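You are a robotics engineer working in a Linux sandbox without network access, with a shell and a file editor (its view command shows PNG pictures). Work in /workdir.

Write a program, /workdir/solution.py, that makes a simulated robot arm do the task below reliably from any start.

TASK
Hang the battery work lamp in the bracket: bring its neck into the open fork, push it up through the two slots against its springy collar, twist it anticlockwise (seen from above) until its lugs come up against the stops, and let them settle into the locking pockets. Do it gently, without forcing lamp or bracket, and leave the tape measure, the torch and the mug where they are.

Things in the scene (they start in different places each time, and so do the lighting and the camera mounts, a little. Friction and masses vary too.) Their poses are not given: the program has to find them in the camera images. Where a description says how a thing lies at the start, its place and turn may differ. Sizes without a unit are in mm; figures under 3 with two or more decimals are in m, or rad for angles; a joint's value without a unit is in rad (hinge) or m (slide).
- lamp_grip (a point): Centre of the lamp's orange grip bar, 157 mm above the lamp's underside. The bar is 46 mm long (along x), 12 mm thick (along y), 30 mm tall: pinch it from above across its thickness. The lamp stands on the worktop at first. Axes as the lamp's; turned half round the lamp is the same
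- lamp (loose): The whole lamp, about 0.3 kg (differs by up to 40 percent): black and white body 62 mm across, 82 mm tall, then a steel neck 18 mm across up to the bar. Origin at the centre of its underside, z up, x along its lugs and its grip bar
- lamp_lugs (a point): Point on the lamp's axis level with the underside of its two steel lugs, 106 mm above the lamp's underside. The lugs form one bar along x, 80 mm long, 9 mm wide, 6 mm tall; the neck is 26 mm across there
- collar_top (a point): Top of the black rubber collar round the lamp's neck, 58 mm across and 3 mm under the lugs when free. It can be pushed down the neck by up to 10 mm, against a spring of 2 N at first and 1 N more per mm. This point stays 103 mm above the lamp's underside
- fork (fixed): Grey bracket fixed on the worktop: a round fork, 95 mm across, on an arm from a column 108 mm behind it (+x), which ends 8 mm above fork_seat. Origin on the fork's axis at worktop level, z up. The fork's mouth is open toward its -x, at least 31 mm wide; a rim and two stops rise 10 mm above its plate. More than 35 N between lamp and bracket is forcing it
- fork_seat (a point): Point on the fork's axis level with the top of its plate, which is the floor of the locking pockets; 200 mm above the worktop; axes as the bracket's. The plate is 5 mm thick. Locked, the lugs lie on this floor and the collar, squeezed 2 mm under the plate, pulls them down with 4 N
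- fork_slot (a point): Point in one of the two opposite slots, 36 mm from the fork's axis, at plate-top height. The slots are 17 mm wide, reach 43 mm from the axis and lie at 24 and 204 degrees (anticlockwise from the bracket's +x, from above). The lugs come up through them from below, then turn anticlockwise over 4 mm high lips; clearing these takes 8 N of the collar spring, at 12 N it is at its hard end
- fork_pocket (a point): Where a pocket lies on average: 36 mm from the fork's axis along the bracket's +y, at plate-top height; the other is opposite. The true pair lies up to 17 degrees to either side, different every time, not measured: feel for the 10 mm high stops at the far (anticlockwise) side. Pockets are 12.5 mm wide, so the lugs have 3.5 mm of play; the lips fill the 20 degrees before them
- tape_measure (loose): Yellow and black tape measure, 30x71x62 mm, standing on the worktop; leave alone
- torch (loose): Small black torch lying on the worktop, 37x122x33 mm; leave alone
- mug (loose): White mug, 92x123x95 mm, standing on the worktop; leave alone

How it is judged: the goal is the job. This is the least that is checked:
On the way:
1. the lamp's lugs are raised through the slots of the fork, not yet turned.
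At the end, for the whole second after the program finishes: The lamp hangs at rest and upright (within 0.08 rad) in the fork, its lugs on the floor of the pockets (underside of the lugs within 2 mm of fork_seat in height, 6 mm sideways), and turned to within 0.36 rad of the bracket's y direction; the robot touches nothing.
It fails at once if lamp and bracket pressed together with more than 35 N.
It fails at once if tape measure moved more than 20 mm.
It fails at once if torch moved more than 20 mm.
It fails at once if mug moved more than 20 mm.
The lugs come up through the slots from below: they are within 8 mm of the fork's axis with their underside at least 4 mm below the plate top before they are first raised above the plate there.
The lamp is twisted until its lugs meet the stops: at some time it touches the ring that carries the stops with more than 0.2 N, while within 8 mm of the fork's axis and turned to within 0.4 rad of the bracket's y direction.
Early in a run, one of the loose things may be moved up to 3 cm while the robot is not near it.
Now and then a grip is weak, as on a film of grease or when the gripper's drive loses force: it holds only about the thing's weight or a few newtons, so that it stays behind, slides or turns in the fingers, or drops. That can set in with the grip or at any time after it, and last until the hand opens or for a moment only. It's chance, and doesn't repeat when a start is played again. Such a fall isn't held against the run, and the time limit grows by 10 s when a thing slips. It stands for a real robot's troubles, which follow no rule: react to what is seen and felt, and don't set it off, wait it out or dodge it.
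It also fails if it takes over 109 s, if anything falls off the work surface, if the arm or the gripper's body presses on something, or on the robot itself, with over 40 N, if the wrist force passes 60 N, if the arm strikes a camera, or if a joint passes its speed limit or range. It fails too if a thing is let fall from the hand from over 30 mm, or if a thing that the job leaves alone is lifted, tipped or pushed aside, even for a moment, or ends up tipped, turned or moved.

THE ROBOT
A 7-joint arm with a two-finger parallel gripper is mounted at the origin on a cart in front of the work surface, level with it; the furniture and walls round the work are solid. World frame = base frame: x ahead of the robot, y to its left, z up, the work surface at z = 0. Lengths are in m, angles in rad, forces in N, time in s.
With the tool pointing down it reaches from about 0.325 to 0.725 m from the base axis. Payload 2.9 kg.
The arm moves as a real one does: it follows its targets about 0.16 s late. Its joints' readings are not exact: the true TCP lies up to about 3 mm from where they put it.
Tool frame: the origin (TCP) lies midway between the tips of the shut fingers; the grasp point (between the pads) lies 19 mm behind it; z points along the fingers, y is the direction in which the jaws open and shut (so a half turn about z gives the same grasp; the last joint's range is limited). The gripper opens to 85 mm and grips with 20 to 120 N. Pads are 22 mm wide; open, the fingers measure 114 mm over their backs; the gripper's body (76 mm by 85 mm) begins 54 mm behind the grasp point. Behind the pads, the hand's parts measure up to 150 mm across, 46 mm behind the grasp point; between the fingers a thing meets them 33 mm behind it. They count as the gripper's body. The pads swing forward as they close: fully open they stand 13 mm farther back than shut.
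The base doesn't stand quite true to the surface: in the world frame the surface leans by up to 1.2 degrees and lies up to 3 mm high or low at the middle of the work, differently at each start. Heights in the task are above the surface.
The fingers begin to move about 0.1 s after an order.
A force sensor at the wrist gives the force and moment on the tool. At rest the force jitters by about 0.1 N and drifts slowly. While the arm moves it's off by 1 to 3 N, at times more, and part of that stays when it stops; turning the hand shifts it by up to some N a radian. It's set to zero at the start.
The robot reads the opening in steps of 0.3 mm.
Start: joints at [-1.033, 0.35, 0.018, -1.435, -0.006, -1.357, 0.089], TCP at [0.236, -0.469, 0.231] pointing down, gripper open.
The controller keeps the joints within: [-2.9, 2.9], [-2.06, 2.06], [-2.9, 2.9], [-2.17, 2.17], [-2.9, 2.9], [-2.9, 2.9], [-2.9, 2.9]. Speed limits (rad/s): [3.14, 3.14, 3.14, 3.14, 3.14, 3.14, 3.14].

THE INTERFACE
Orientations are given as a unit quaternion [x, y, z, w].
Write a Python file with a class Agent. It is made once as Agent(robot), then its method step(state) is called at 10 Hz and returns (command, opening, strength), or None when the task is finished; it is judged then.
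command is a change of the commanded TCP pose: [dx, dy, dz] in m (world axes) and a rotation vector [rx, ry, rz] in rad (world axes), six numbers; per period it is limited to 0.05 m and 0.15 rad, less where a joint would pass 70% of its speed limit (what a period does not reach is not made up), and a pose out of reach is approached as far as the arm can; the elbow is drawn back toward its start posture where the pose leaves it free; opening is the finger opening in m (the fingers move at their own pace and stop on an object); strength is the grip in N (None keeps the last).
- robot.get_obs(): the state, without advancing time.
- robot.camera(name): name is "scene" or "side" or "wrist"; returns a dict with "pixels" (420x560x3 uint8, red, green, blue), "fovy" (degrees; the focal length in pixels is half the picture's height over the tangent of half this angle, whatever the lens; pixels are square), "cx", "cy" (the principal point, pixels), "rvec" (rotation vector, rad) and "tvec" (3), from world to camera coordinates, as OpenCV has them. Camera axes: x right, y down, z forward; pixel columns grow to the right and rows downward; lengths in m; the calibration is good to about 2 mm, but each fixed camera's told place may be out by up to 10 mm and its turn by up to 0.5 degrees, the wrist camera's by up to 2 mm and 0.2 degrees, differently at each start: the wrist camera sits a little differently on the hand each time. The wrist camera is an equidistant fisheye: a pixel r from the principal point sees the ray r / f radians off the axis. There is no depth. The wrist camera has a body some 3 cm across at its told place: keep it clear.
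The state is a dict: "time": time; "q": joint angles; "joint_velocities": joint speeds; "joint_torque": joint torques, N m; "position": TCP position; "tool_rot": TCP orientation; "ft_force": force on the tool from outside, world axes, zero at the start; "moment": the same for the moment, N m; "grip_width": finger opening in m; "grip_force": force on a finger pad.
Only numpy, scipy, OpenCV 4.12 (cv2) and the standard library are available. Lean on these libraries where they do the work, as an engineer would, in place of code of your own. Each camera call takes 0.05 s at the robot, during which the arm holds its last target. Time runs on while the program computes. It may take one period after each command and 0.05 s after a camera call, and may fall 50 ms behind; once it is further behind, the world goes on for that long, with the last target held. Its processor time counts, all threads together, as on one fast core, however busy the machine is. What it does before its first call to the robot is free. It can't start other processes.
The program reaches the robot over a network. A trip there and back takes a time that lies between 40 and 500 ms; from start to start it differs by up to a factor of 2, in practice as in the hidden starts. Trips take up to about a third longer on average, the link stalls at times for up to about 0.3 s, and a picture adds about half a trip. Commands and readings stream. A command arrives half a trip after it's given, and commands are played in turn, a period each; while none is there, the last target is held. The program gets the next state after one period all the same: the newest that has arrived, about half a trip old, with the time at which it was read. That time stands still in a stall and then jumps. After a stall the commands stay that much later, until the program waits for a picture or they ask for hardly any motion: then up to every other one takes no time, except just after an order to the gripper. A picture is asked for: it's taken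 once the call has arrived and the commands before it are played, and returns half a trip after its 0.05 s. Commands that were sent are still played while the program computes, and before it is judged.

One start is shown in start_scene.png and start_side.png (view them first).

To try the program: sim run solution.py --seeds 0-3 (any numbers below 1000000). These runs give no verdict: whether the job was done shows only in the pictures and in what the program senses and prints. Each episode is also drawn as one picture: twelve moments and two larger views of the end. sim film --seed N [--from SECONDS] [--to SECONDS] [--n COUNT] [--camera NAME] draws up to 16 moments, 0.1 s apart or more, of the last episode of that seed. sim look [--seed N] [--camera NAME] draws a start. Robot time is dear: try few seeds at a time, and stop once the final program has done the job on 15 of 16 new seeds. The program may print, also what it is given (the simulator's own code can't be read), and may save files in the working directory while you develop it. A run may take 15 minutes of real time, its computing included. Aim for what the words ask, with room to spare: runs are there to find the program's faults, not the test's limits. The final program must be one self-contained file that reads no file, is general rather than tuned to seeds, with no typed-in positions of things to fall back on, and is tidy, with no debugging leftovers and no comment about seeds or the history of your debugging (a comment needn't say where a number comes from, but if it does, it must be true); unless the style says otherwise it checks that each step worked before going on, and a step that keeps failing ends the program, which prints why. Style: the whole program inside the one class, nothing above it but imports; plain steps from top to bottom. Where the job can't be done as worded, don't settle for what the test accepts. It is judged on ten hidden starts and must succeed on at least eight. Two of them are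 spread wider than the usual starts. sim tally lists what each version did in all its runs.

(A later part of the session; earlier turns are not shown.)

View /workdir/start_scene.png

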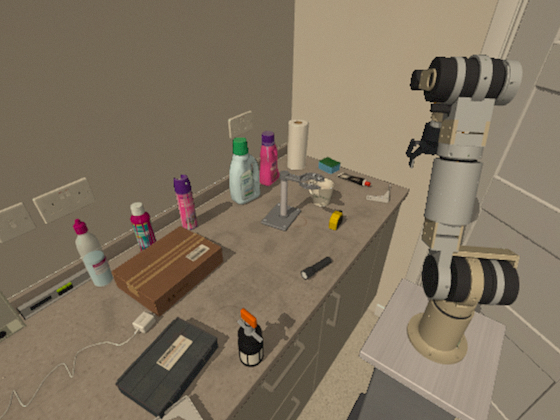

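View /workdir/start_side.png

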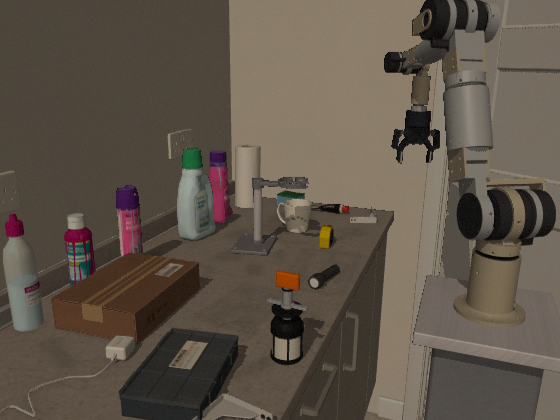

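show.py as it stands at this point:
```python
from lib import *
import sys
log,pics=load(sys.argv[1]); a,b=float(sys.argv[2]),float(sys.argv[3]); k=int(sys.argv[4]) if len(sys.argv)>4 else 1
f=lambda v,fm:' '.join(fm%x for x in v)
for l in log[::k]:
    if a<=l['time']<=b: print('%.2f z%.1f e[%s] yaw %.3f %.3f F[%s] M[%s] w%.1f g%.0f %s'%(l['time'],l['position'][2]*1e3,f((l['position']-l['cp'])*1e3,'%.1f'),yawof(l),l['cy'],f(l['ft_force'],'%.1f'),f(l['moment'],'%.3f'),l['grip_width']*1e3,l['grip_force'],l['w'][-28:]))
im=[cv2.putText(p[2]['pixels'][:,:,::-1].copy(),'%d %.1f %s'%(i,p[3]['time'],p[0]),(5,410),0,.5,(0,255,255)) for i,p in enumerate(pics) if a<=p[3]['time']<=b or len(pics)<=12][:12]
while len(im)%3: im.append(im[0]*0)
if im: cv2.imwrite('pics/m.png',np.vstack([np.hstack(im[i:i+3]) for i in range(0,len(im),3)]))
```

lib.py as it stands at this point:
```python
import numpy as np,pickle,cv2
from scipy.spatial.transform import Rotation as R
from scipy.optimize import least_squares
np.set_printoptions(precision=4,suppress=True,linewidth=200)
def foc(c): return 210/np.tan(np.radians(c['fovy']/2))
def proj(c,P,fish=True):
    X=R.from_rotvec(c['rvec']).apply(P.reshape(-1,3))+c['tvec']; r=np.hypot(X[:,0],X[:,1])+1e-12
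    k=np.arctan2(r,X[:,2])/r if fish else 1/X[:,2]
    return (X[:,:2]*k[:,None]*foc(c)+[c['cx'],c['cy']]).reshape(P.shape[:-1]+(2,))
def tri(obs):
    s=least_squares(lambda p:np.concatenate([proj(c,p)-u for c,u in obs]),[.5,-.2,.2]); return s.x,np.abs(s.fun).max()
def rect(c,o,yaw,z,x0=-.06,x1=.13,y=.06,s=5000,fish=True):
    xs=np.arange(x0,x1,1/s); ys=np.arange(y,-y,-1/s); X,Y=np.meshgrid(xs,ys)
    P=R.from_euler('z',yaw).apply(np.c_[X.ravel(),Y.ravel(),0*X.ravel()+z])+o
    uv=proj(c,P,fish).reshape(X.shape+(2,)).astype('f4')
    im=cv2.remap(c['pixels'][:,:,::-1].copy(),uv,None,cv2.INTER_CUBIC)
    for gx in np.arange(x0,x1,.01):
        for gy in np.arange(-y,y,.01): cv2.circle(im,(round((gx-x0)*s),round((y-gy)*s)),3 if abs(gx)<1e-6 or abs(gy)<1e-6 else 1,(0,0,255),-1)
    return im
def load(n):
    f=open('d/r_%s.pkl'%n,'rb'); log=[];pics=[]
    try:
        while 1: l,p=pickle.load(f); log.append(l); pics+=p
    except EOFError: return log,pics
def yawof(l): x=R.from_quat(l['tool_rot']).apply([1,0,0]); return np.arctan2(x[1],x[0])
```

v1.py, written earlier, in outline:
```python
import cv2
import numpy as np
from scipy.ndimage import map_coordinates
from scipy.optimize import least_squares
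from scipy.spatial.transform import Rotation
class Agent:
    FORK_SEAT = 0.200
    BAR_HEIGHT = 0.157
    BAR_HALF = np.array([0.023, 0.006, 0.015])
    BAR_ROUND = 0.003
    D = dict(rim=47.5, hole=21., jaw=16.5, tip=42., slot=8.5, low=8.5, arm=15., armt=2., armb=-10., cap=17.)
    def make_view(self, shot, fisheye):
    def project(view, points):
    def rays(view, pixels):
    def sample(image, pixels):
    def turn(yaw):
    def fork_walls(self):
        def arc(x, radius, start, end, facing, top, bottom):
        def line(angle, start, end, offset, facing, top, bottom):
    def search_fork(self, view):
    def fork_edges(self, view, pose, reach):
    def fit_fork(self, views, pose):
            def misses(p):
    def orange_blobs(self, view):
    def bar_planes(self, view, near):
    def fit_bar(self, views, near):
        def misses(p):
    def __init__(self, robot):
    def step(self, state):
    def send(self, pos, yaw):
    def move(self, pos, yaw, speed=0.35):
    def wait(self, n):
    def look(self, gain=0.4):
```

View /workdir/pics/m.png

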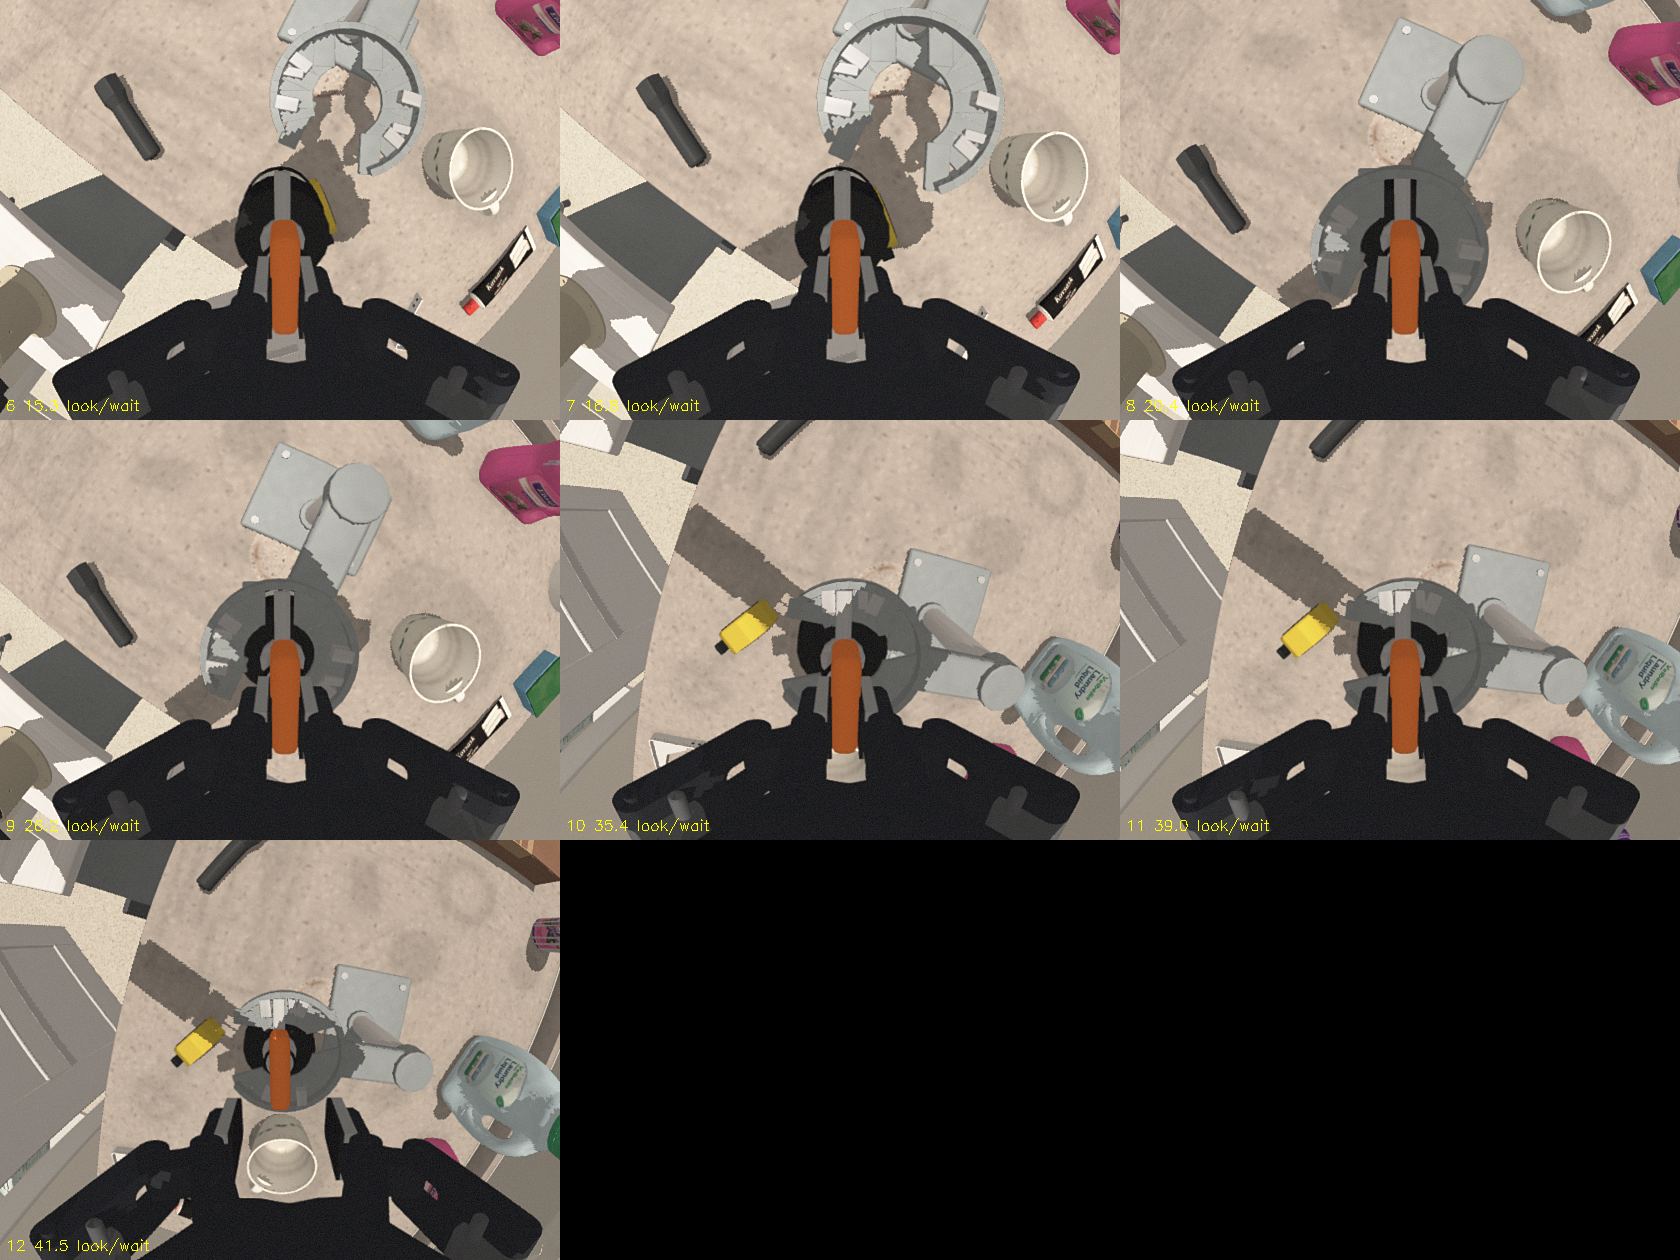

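```bash
cd /workdir; python3 show.py 939473 25.4 26.8; python3 show.py 939473 8.5 11.1; cat > a7.py <<'E'
from lib import *
log,pics=load('939473')
for l in log[::5]:
    if 20<l['time']: print('%.1f'%l['time'],l['q'],l['joint_torque'].round(1),l['ft_force'][2].round(1))
z=lambda i,x,y,w,h,k:cv2.resize(pics[i][2]['pixels'][y:y+h,x:x+w,::-1],None,fx=k,fy=k,interpolation=cv2.INTER_CUBIC)
cv2.imwrite('pics/m.png',np.hstack([z(3,250,140,70,200,5),z(4,250,150,70,200,5),z(5,250,150,70,200,5),z(7,250,150,70,200,5),z(8,250,150,70,200,5)]))
E
python3 a7.py
```

View /workdir/pics/m.png

```text
25.48 z242.8 e[-0.1 -0.0 -2.2] yaw 0.636 0.637 F[0.3 -1.1 -14.0] M[0.012 -0.282 0.022] w11.0 g78 look/wait
25.58 z243.3 e[-0.1 -0.0 -1.7] yaw 0.636 0.637 F[0.7 -1.3 -14.7] M[0.018 -0.309 0.036] w11.0 g78 look/wait
25.69 z243.8 e[-0.1 -0.0 -1.1] yaw 0.636 0.637 F[0.4 -1.3 -14.9] M[0.012 -0.338 0.040] w11.0 g78 look/wait
25.79 z244.3 e[-0.1 0.0 -0.7] yaw 0.636 0.637 F[0.6 -1.5 -16.5] M[-0.001 -0.392 0.036] w11.0 g78 look/wait
25.89 z244.3 e[-0.1 0.0 -0.6] yaw 0.636 0.637 F[1.1 -1.7 -17.5] M[-0.048 -0.467 0.057] w11.0 g78 look/wait
25.99 z244.3 e[-0.1 0.0 -0.6] yaw 0.636 0.637 F[1.2 -2.0 -18.7] M[-0.055 -0.529 0.041] w11.0 g78 look/wait
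26.08 z244.3 e[-0.2 0.0 -0.6] yaw 0.636 0.637 F[1.3 -2.1 -19.3] M[-0.085 -0.560 0.044] w11.0 g78 look/wait
26.18 z244.4 e[-0.2 -0.0 -0.5] yaw 0.636 0.637 F[1.5 -2.0 -19.9] M[-0.054 -0.590 0.060] w11.0 g77 look/wait
26.58 z244.5 e[-0.2 -0.0 -0.4] yaw 0.636 0.667 F[1.7 -2.4 -24.0] M[-0.025 -0.707 0.071] w11.0 g77 look/wait
26.68 z244.5 e[-0.2 -0.0 -0.4] yaw 0.636 0.697 F[1.8 -2.4 -24.6] M[-0.028 -0.714 0.069] w11.0 g77 look/wait
26.78 z244.6 e[-0.3 -0.0 -0.4] yaw 0.636 0.727 F[2.0 -2.7 -25.2] M[-0.035 -0.737 0.072] w11.0 g76 look/wait
8.81 z144.1 e[-0.4 -1.2 -0.8] yaw 0.901 0.904 F[-0.7 -0.5 -0.1] M[-0.013 0.053 0.003] w49.9 g0 wait
8.92 z144.7 e[0.2 -1.0 -0.2] yaw 0.901 0.904 F[-0.8 -0.5 0.1] M[0.014 0.034 0.014] w49.9 g0 wait
9.02 z145.1 e[0.5 -0.9 0.2] yaw 0.901 0.904 F[-0.9 -0.6 0.1] M[-0.019 0.019 -0.001] w49.9 g0 wait
9.11 z145.2 e[0.7 -0.8 0.3] yaw 0.901 0.904 F[-1.0 -0.7 -0.1] M[-0.015 0.031 0.019] w46.3 g0 wait
9.21 z145.2 e[0.8 -0.8 0.2] yaw 0.901 0.904 F[-1.0 -0.8 -0.1] M[-0.013 0.022 0.005] w31.8 g0 wait
9.31 z145.6 e[0.2 -0.6 0.7] yaw 0.904 0.904 F[-1.6 -0.1 1.5] M[0.072 0.165 0.027] w17.5 g54 wait
9.41 z145.6 e[0.1 -0.7 0.7] yaw 0.904 0.904 F[-1.5 0.1 1.9] M[0.101 0.155 0.003] w16.0 g59 wait
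9.52 z145.6 e[0.4 -0.7 0.7] yaw 0.903 0.904 F[-1.6 0.0 2.2] M[0.120 0.193 0.008] w16.0 g59 wait
9.61 z145.7 e[0.6 -0.6 0.8] yaw 0.903 0.904 F[-1.6 -0.0 2.8] M[0.124 0.228 0.017] w16.0 g59 look/wait
9.72 z145.6 e[0.7 -0.7 0.7] yaw 0.902 0.904 F[-1.9 -0.1 3.2] M[0.120 0.251 0.017] w16.0 g59 look/wait
9.81 z145.7 e[0.8 -0.6 0.8] yaw 0.902 0.904 F[-2.0 -0.1 3.6] M[0.128 0.268 0.016] w16.0 g59 look/wait
9.91 z145.7 e[0.9 -0.6 0.8] yaw 0.901 0.904 F[-2.1 -0.1 4.0] M[0.141 0.292 0.040] w16.0 g59 look/wait
10.01 z145.7 e[1.0 -0.7 0.8] yaw 0.901 0.904 F[-2.1 -0.0 4.5] M[0.151 0.312 0.018] w16.0 g59 look/wait
10.12 z145.7 e[0.9 -0.6 0.8] yaw 0.901 0.904 F[-2.0 -0.0 4.9] M[0.150 0.307 0.030] w16.0 g59 look/wait
10.22 z145.6 e[1.0 -0.7 0.7] yaw 0.901 0.904 F[-2.2 -0.0 5.2] M[0.163 0.324 0.020] w16.0 g59 look/wait
10.62 z145.7 e[1.0 -0.7 -1.8] yaw 0.901 0.904 F[-2.2 0.1 5.3] M[0.169 0.316 0.020] w16.0 g59 move
10.72 z145.7 e[1.0 -0.7 -8.8] yaw 0.901 0.904 F[-2.2 0.0 5.3] M[0.154 0.323 0.039] w16.0 g59 move
10.81 z145.7 e[1.0 -0.7 -19.3] yaw 0.901 0.904 F[-2.2 0.0 5.3] M[0.158 0.335 0.030] w16.0 g59 move
10.92 z145.8 e[1.1 -0.7 -32.2] yaw 0.901 0.904 F[-1.8 -0.2 2.3] M[0.111 0.273 0.030] w16.0 g59 move
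11.02 z146.9 e[1.6 -0.6 -45.5] yaw 0.901 0.904 F[-0.3 -1.0 -3.3] M[-0.063 -0.031 -0.004] w14.0 g97 move
20.4 [-0.3488  0.4999  0.0493 -1.2377 -0.0238 -1.4037 -0.9396] [ -2.9 -21.5   1.1  18.6  -2.4  -0.9   0.1] -3.5
21.2 [-0.3537  0.4999  0.0536 -1.2376 -0.0259 -1.4037 -0.9383] [ -2.6 -27.3   1.3  15.4  -2.3  -1.    0.1] -3.5
21.7 [-0.3561  0.4998  0.0576 -1.2368 -0.0277 -1.4093 -0.9371] [ -2.6 -38.8   1.3  19.   -2.4  -0.9   0.1] -3.9
22.2 [-0.3584  0.4964  0.0611 -1.2309 -0.0293 -1.4153 -0.936 ] [ -2.6 -43.5   1.3  19.   -2.4  -0.9   0.1] -3.8
22.7 [-0.3602  0.4943  0.0642 -1.2263 -0.0307 -1.4213 -0.9351] [ -2.6 -43.5   1.3  19.   -2.4  -0.9   0.1] -3.7
23.2 [-0.3618  0.493   0.0669 -1.2217 -0.0319 -1.4273 -0.9344] [ -2.6 -43.5   1.3  19.   -2.4  -0.9   0.1] -3.7
23.7 [-0.3633  0.492   0.0693 -1.2174 -0.0327 -1.4329 -0.9338] [ -2.4 -44.3   1.4  19.7  -2.4  -1.    0.1] -5.3
24.2 [-0.3645  0.4909  0.0714 -1.2128 -0.0337 -1.4387 -0.933 ] [ -2.4 -46.3   1.3  20.7  -2.6  -1.    0.1] -7.9
24.7 [-0.3656  0.4898  0.0733 -1.208  -0.0344 -1.4446 -0.9326] [ -2.3 -47.9   1.3  21.7  -2.7  -0.9   0.1] -10.0
25.2 [-0.3666  0.4888  0.0751 -1.2028 -0.035  -1.4511 -0.9322] [ -2.3 -49.6   1.2  22.5  -2.9  -1.3   0.1] -12.8
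25.7 [-0.3675  0.4878  0.0767 -1.1977 -0.0357 -1.4573 -0.9318] [ -2.3 -51.3   1.   23.3  -3.1  -1.5   0.1] -14.9
26.2 [-0.3684  0.4879  0.0777 -1.196  -0.0357 -1.4597 -0.9314] [ -2.1 -55.4   1.   25.   -3.4  -2.    0.1] -19.9
26.9 [-0.3707  0.4868  0.0812 -1.1964 -0.0376 -1.4606 -0.9439] [ -2.1 -58.3   0.8  26.2  -3.9  -2.   -0.1] -27.3
27.5 [-0.3827  0.4849  0.0996 -1.1978 -0.0446 -1.4663 -1.0466] [ -2.1 -65.4   0.7  20.   -5.    1.5  -0.3] -35.1
28.0 [-0.3956  0.4809  0.1204 -1.2035 -0.0542 -1.4665 -1.188 ] [ -2.3 -64.7   1.1  20.7  -5.1   2.7  -0.3] -34.3
28.5 [-0.4065  0.4777  0.1376 -1.2084 -0.0624 -1.4659 -1.3326] [ -2.1 -64.8   1.4  21.1  -5.1   3.4  -0.3] -34.5
29.0 [-0.4159  0.4756  0.1519 -1.2116 -0.0686 -1.4659 -1.4783] [ -2.1 -64.6   1.6  21.2  -5.2   3.4  -0.3] -34.3
29.5 [-0.4236  0.474   0.1636 -1.2141 -0.0736 -1.4659 -1.6245] [ -2.1 -64.7   1.7  21.2  -5.1   3.4  -0.3] -34.7
30.0 [-0.4267  0.4734  0.168  -1.2151 -0.0754 -1.4659 -1.7331] [  0.7 -63.5  -1.6  21.9  -4.7   3.4  -0.3] -34.5
30.5 [-0.423   0.4735  0.1637 -1.2151 -0.0753 -1.4653 -1.786 ] [  2.1 -61.1  -3.9  23.8  -3.5   3.1  -0.3] -35.7
31.0 [-0.4182  0.4736  0.1581 -1.2152 -0.0752 -1.4648 -1.8366] [  2.1 -59.1  -4.1  25.3  -2.5   3.   -0.4] -37.5
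31.5 [-0.4149  0.4737  0.1532 -1.2152 -0.0743 -1.4639 -1.8893] [  2.2 -57.4  -4.1  26.6  -2.    2.6  -0.3] -37.5
32.0 [-0.4126  0.4736  0.1493 -1.2151 -0.0726 -1.4631 -1.9395] [  2.3 -56.   -4.1  27.6  -2.    2.3  -0.4] -38.2
32.5 [-0.4112  0.4737  0.1463 -1.2151 -0.0712 -1.462  -1.9898] [  2.3 -54.8  -4.3  28.5  -2.    1.9  -0.4] -38.3
33.0 [-0.4099  0.4737  0.1437 -1.2151 -0.0701 -1.4612 -2.0404] [  2.3 -53.8  -4.4  29.2  -2.    1.6  -0.4] -38.8
33.5 [-0.4086  0.4738  0.1417 -1.215  -0.0693 -1.4601 -2.0922] [  2.3 -53.   -4.4  29.8  -2.    1.2  -0.4] -39.8
34.0 [-0.4078  0.4738  0.1401 -1.2151 -0.0688 -1.4595 -2.1416] [  2.3 -52.4  -4.6  30.3  -1.8   1.1  -0.4] -40.2
34.5 [-0.4073  0.4738  0.1387 -1.215  -0.0679 -1.4586 -2.1928] [  2.3 -51.8  -4.7  30.7  -1.9   1.   -0.4] -40.1
35.0 [-0.4067  0.4738  0.1375 -1.215  -0.0667 -1.4571 -2.2385] [  2.1 -51.3  -4.7  31.   -2.1   1.   -0.8] -39.7
36.0 [-0.3996  0.4738  0.1269 -1.2148 -0.0615 -1.4537 -2.2667] [  2.3 -47.2  -5.   33.9  -2.3   0.2  -1.2] -40.2
36.5 [-0.3947  0.4741  0.1185 -1.2142 -0.0577 -1.453  -2.2535] [  2.3 -42.9  -5.4  35.4  -2.2  -0.1  -0.3] -45.7
37.0 [-0.3867  0.4752  0.106  -1.2129 -0.0527 -1.4524 -2.2322] [  2.2 -41.2  -5.8  35.7  -2.   -0.1   0.3] -46.2
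37.5 [-0.3841  0.4754  0.102  -1.2129 -0.0511 -1.4511 -2.2321] [  2.1 -39.7  -5.6  32.9  -2.    0.6   0.2] -43.4
38.0 [-0.3817  0.4757  0.0986 -1.2127 -0.0499 -1.4502 -2.232 ] [  2.1 -38.5  -5.5  29.9  -1.9   1.    0. ] -40.5
38.5 [-0.3797  0.476   0.0958 -1.2126 -0.049  -1.4495 -2.2325] [  2.1 -37.4  -5.4  26.8  -1.8   1.4  -0. ] -38.3
39.0 [-0.3781  0.4761  0.0936 -1.2126 -0.0483 -1.4489 -2.2329] [  2.1 -36.8  -5.3  26.1  -1.8   1.6  -0. ] -37.1
39.7 [-0.375   0.474   0.0895 -1.2016 -0.0494 -1.4439 -2.228 ] [  1.7 -23.5  -4.2  15.3   0.1   0.6   0.1] -2.9
40.2 [-0.3733  0.4865  0.0855 -1.2056 -0.041  -1.4465 -2.2203] [  1.9 -19.   -3.7   7.7   0.5  -0.4   0.1] 0.2
40.7 [-0.3734  0.4873  0.0871 -1.171  -0.0401 -1.4927 -2.2185] [ -2.3 -40.3   1.7  17.7  -0.4  -1.    0.1] 0.2
41.2 [-0.3812  0.4776  0.1042 -1.072  -0.0463 -1.5943 -2.2157] [ -2.5 -40.    1.7  17.2  -2.1  -0.9   0.1] -0.0
```

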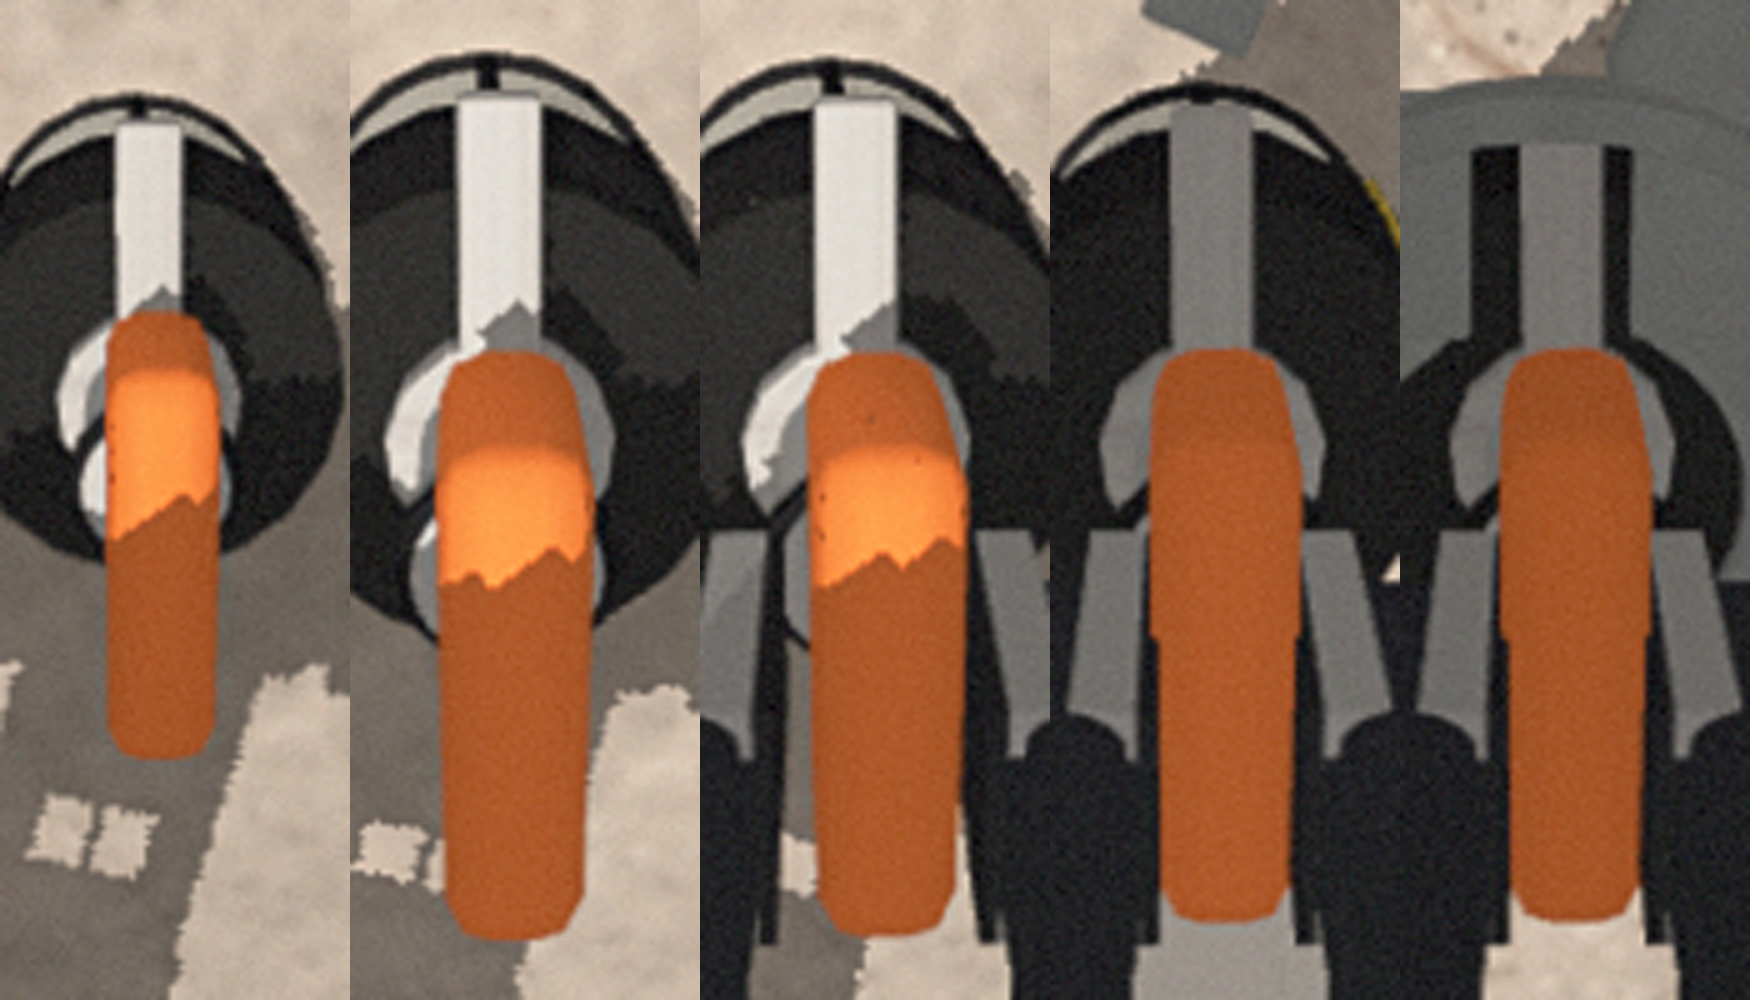

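```bash
cd /workdir; cat > a8.py <<'E'
from lib import *
from v1 import Agent
class A(Agent):
    def bar_planes(self, view, near):
        aim = self.project(view, near)
        blobs = [b for b in self.orange_blobs(view) if b[1].sum() > 120]
        centre, mask = min(blobs, key=lambda b: np.linalg.norm(b[0] - aim))
        outline = max(cv2.findContours(mask.astype(np.uint8), cv2.RETR_EXTERNAL, cv2.CHAIN_APPROX_NONE)[0], key=len)[:, 0]
        along = np.roll(outline, -3, 0) - np.roll(outline, 3, 0)
        out = along[:, ::-1] * [-1, 1] / (np.linalg.norm(along, axis=1, keepdims=True) + 1e-9)
        lines = outline[:, None] + np.arange(-3, 4.01, 0.125)[:, None] * out[:, None]
        orange = self.sample(cv2.GaussianBlur(view["image"] @ np.float32([1, -1.1, 0]), (0, 0), 0.8), lines)
        edge = lines[np.arange(len(lines)), (orange[:, :-16] - orange[:, 16:]).argmax(1) + 8]
        rays = self.rays(view, edge)
        axis = self.rays(view, centre)
        a = np.cross(axis, [1, 0, 0]); a /= np.linalg.norm(a)
        ang = np.radians(np.arange(0, 360, 5))[:, None]
        out = np.cos(ang) * a + np.sin(ang) * np.cross(axis, a)
        ext = ((rays / (rays @ axis)[:, None]) @ out.T).max(0)
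        n = out - ext[:, None] * axis
        return view["origin"], n / np.linalg.norm(n, axis=1, keepdims=True), axis
v=A(None)
log,pics=load('939473'); V=[v.make_view(p[2],p[1]=='wrist') for p in pics]
l1,p1=pickle.load(open('d/p1.pkl','rb')); W=v.make_view(p1[8][2],1)
near=np.array([.548,.265,.16])
for r in (.002,.0025,.003,.0035,.004):
    v.BAR_ROUND=r; print(r)
    for w in ([W],[V[2]],[V[3]],[V[4]],[V[2],V[3]],[V[3],V[4]]): v.fit_bar(w,near)
    for i in (7,9): print('   in hand',(v.fit_bar([V[i]],pics[i][3]['position'])[:3]-pics[i][3]['position'])*1e3)
    v.fit_bar([V[12]],np.array([.543,-.226,.25]))
E
python3 a8.py
```

```text
0.002
bar [0.5575 0.26   0.1493 0.9119] 0.442985798762219
bar [0.5472 0.2703 0.1476 0.9103] 0.5466145166107993
bar [0.5476 0.263  0.1516 0.9093] 0.29539874722755377
bar [ 0.5479  0.2627  0.1541 -2.2309] 0.36061437474009517
bar [ 0.5494  0.267   0.1609 -2.2318] 0.8124005082751267
bar [ 0.548   0.2632  0.1539 -2.2318] 0.5196887821001519
bar [ 0.4575 -0.2468  0.2277  0.6455] 0.32082952888479704
   in hand [ 0.2294 -1.4652  5.682 ]
bar [ 0.5432 -0.2279  0.2502 -2.4934] 0.355146564405377
   in hand [ 0.2029 -1.4555  5.8494]
bar [ 0.5423 -0.2258  0.2409 -1.1991] 0.2725184619535218
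0.0025
bar [0.5555 0.2611 0.1517 0.9125] 0.35362708033228585
bar [0.5475 0.2699 0.1501 0.9105] 0.46744866137229896
bar [ 0.5481  0.2637  0.1537 -2.2319] 0.23914097600763376
bar [0.5484 0.2634 0.1557 0.9106] 0.30410460584564736
bar [0.5495 0.267  0.1615 0.9101] 0.7249240329394573
bar [ 0.5484  0.2638  0.1555 -2.2316] 0.4379245743885338
bar [ 0.4581 -0.2463  0.2293  0.6455] 0.2644444443428261
   in hand [ 0.8471 -0.9652  7.3115]
bar [ 0.5439 -0.2274  0.2519  0.6482] 0.2983967232425749
   in hand [ 0.8213 -0.956   7.4827]
bar [ 0.542  -0.2251  0.2431  1.9424] 0.22149772805244564
0.003
bar [ 0.5536  0.2623  0.1541 -2.2286] 0.2768629414812971
bar [ 0.5479  0.2695  0.1526 -2.2308] 0.39002166519221243
bar [0.5486 0.2643 0.1557 0.91  ] 0.18513656049433455
bar [0.5488 0.264  0.1573 0.9106] 0.24915654392260136
bar [0.5496 0.267  0.1621 0.9105] 0.6437305241414651
bar [ 0.5488  0.2644  0.1572 -2.2315] 0.3598303893971033
bar [ 0.4587 -0.2458  0.231   0.6456] 0.2098033392172383
   in hand [ 1.4648 -0.4652  8.941 ]
bar [ 0.5445 -0.2269  0.2535  0.6483] 0.24311885872778327
   in hand [ 1.4396 -0.4564  9.116 ]
bar [ 0.5418 -0.2245  0.2453  1.9424] 0.1762868336953844
0.0035
bar [0.5516 0.2635 0.1565 0.9134] 0.22593992433556756
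bar [0.5482 0.269  0.1552 0.9111] 0.31560772162605893
bar [ 0.549   0.2649  0.1578 -2.2313] 0.13611607358293468
bar [0.5493 0.2646 0.1589 0.9106] 0.19708135516569567
bar [0.5497 0.2671 0.1627 0.9108] 0.5715037710063235
bar [0.5493 0.2649 0.1588 0.9102] 0.2884030256975419
bar [ 0.4593 -0.2453  0.2326  0.6456] 0.15871527035081345
   in hand [ 2.0824  0.0348 10.5706]
bar [ 0.5451 -0.2264  0.2551  0.6483] 0.19059533793534666
   in hand [ 2.058   0.0431 10.7493]
bar [ 0.5415 -0.2238  0.2475  1.9423] 0.14252907145451923
0.004
bar [0.5497 0.2647 0.1589 0.9138] 0.21965599141860306
bar [ 0.5485  0.2686  0.1577 -2.2301] 0.24693443036986745
bar [0.5495 0.2656 0.1599 0.9106] 0.09975164150204117
bar [0.5498 0.2653 0.1605 0.9106] 0.15088354311518246
bar [0.5498 0.2671 0.1633 0.9112] 0.5120519558275028
bar [0.5497 0.2655 0.1604 0.9103] 0.22994148344821758
bar [ 0.4599 -0.2448  0.2342  0.6457] 0.11597005929903449
   in hand [ 2.7001  0.5347 12.2001]
bar [ 0.5457 -0.2259  0.2568 -2.4931] 0.14387044447428882
   in hand [ 2.6764  0.5426 12.3826]
bar [ 0.5412 -0.2231  0.2497 -1.1993] 0.12951513656693678
```

```bash
cd /workdir; sed -i '/^for r in/,$d' a8.py; cat >> a8.py <<'E'
pl=[v.bar_planes(w,near) for w in (W,V[2],V[3],V[4])]+[v.bar_planes(V[12],np.array([.543,-.226,.25]))]
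for free in ([3],[0,1,2,3]):
  def f(x):
    s=np.array([23,6,15,4.]); s[free]=x[:4][free]; s/=1000; out=[]
    for i,(o,n,_) in enumerate(pl):
        p=x[5+3*i:8+3*i]; c=np.r_[p[:2],x[4] if i<4 else .2504]
        out.append(n@(c-o)+abs(n@v.turn(p[2]).as_matrix())@(s[:3]-s[3])+s[3])
    return np.concatenate(out)*1e3
  s=least_squares(f,np.r_[23,6,15,4,.16,[.55,.265,.91]*4,.541,-.223,1.94],x_scale='jac'); print(s.x,s.fun.std())
for r in (.0043,.0046):
    v.BAR_ROUND=r; print(r)
    for w in ([W],[V[2]],[V[3]],[V[4]]): v.fit_bar(w,near)
    for i in (7,9): print('   in hand',(v.fit_bar([V[i]],pics[i][3]['position'])[:3]-pics[i][3]['position'])*1e3)
    v.fit_bar([V[12]],np.array([.543,-.226,.25]))
for p in pics:
  if p[1]=='wrist':
    w=v.make_view(p[2],1); Rt=R.from_quat(p[3]['tool_rot']); print(Rt.inv().apply(w['origin']-p[3]['position']))
E
python3 a8.py
```

```text
[    23.        688.4273 -14672.9827      4.3074      0.1609      0.5481      0.2656      0.9136      0.5489      0.268       0.9116      0.5497      0.2659      0.9108      0.5499      0.2654
      0.9107      0.5412     -0.2229      1.9424] 0.18956574608948376
[22.9845  6.1131 15.5348  4.7074  0.1608  0.5482  0.2656  0.9137  0.5489  0.268   0.9109  0.5497  0.2659  0.9109  0.5499  0.2654  0.9106  0.5411 -0.2229  1.9424] 0.17713704226823218
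0.0043
bar [0.5485 0.2654 0.1604 0.9141] 0.239830072917101
bar [0.5487 0.2683 0.1592 0.9117] 0.2108461158676413
bar [0.5498 0.266  0.1611 0.9108] 0.09082130667461756
bar [ 0.5501  0.2656  0.1615 -2.2309] 0.12868069213582814
bar [ 0.4603 -0.2445  0.2352 -2.4958] 0.09901808062273863
   in hand [ 3.0708  0.8347 13.1778]
bar [ 0.5461 -0.2256  0.2577  0.6485] 0.1214678110703375
   in hand [ 3.0475  0.8423 13.3627]
bar [ 0.5411 -0.2227  0.251  -1.1993] 0.13459800827489288
0.0046
bar [0.5474 0.2661 0.1618 0.9143] 0.2738663800887051
bar [0.5489 0.2681 0.1607 0.9119] 0.18145983648889244
bar [ 0.55    0.2664  0.1623 -2.2306] 0.09555905437072687
bar [0.5504 0.266  0.1624 0.9107] 0.11371009956317153
bar [ 0.4607 -0.2442  0.2362 -2.4958] 0.09332718821998784
   in hand [ 3.4414  1.1347 14.1556]
bar [ 0.5464 -0.2253  0.2587 -2.493 ] 0.10669583245815031
   in hand [ 3.4185  1.142  14.3427]
bar [ 0.5409 -0.2224  0.2524 -1.1992] 0.14852277345881792
[ 0.0694 -0.0013 -0.1427]
[ 0.0695 -0.0028 -0.1425]
[ 0.0699 -0.0026 -0.1426]
[ 0.068  -0.0006 -0.1417]
[ 0.0694 -0.0017 -0.1427]
[ 0.0677 -0.     -0.1425]
[ 0.0694 -0.0016 -0.1421]
[ 0.069  -0.0014 -0.1427]
[ 0.0694 -0.0018 -0.1427]
[ 0.0695 -0.002  -0.1427]
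[ 0.0694 -0.0017 -0.1427]
[ 0.0694 -0.0018 -0.1429]
```

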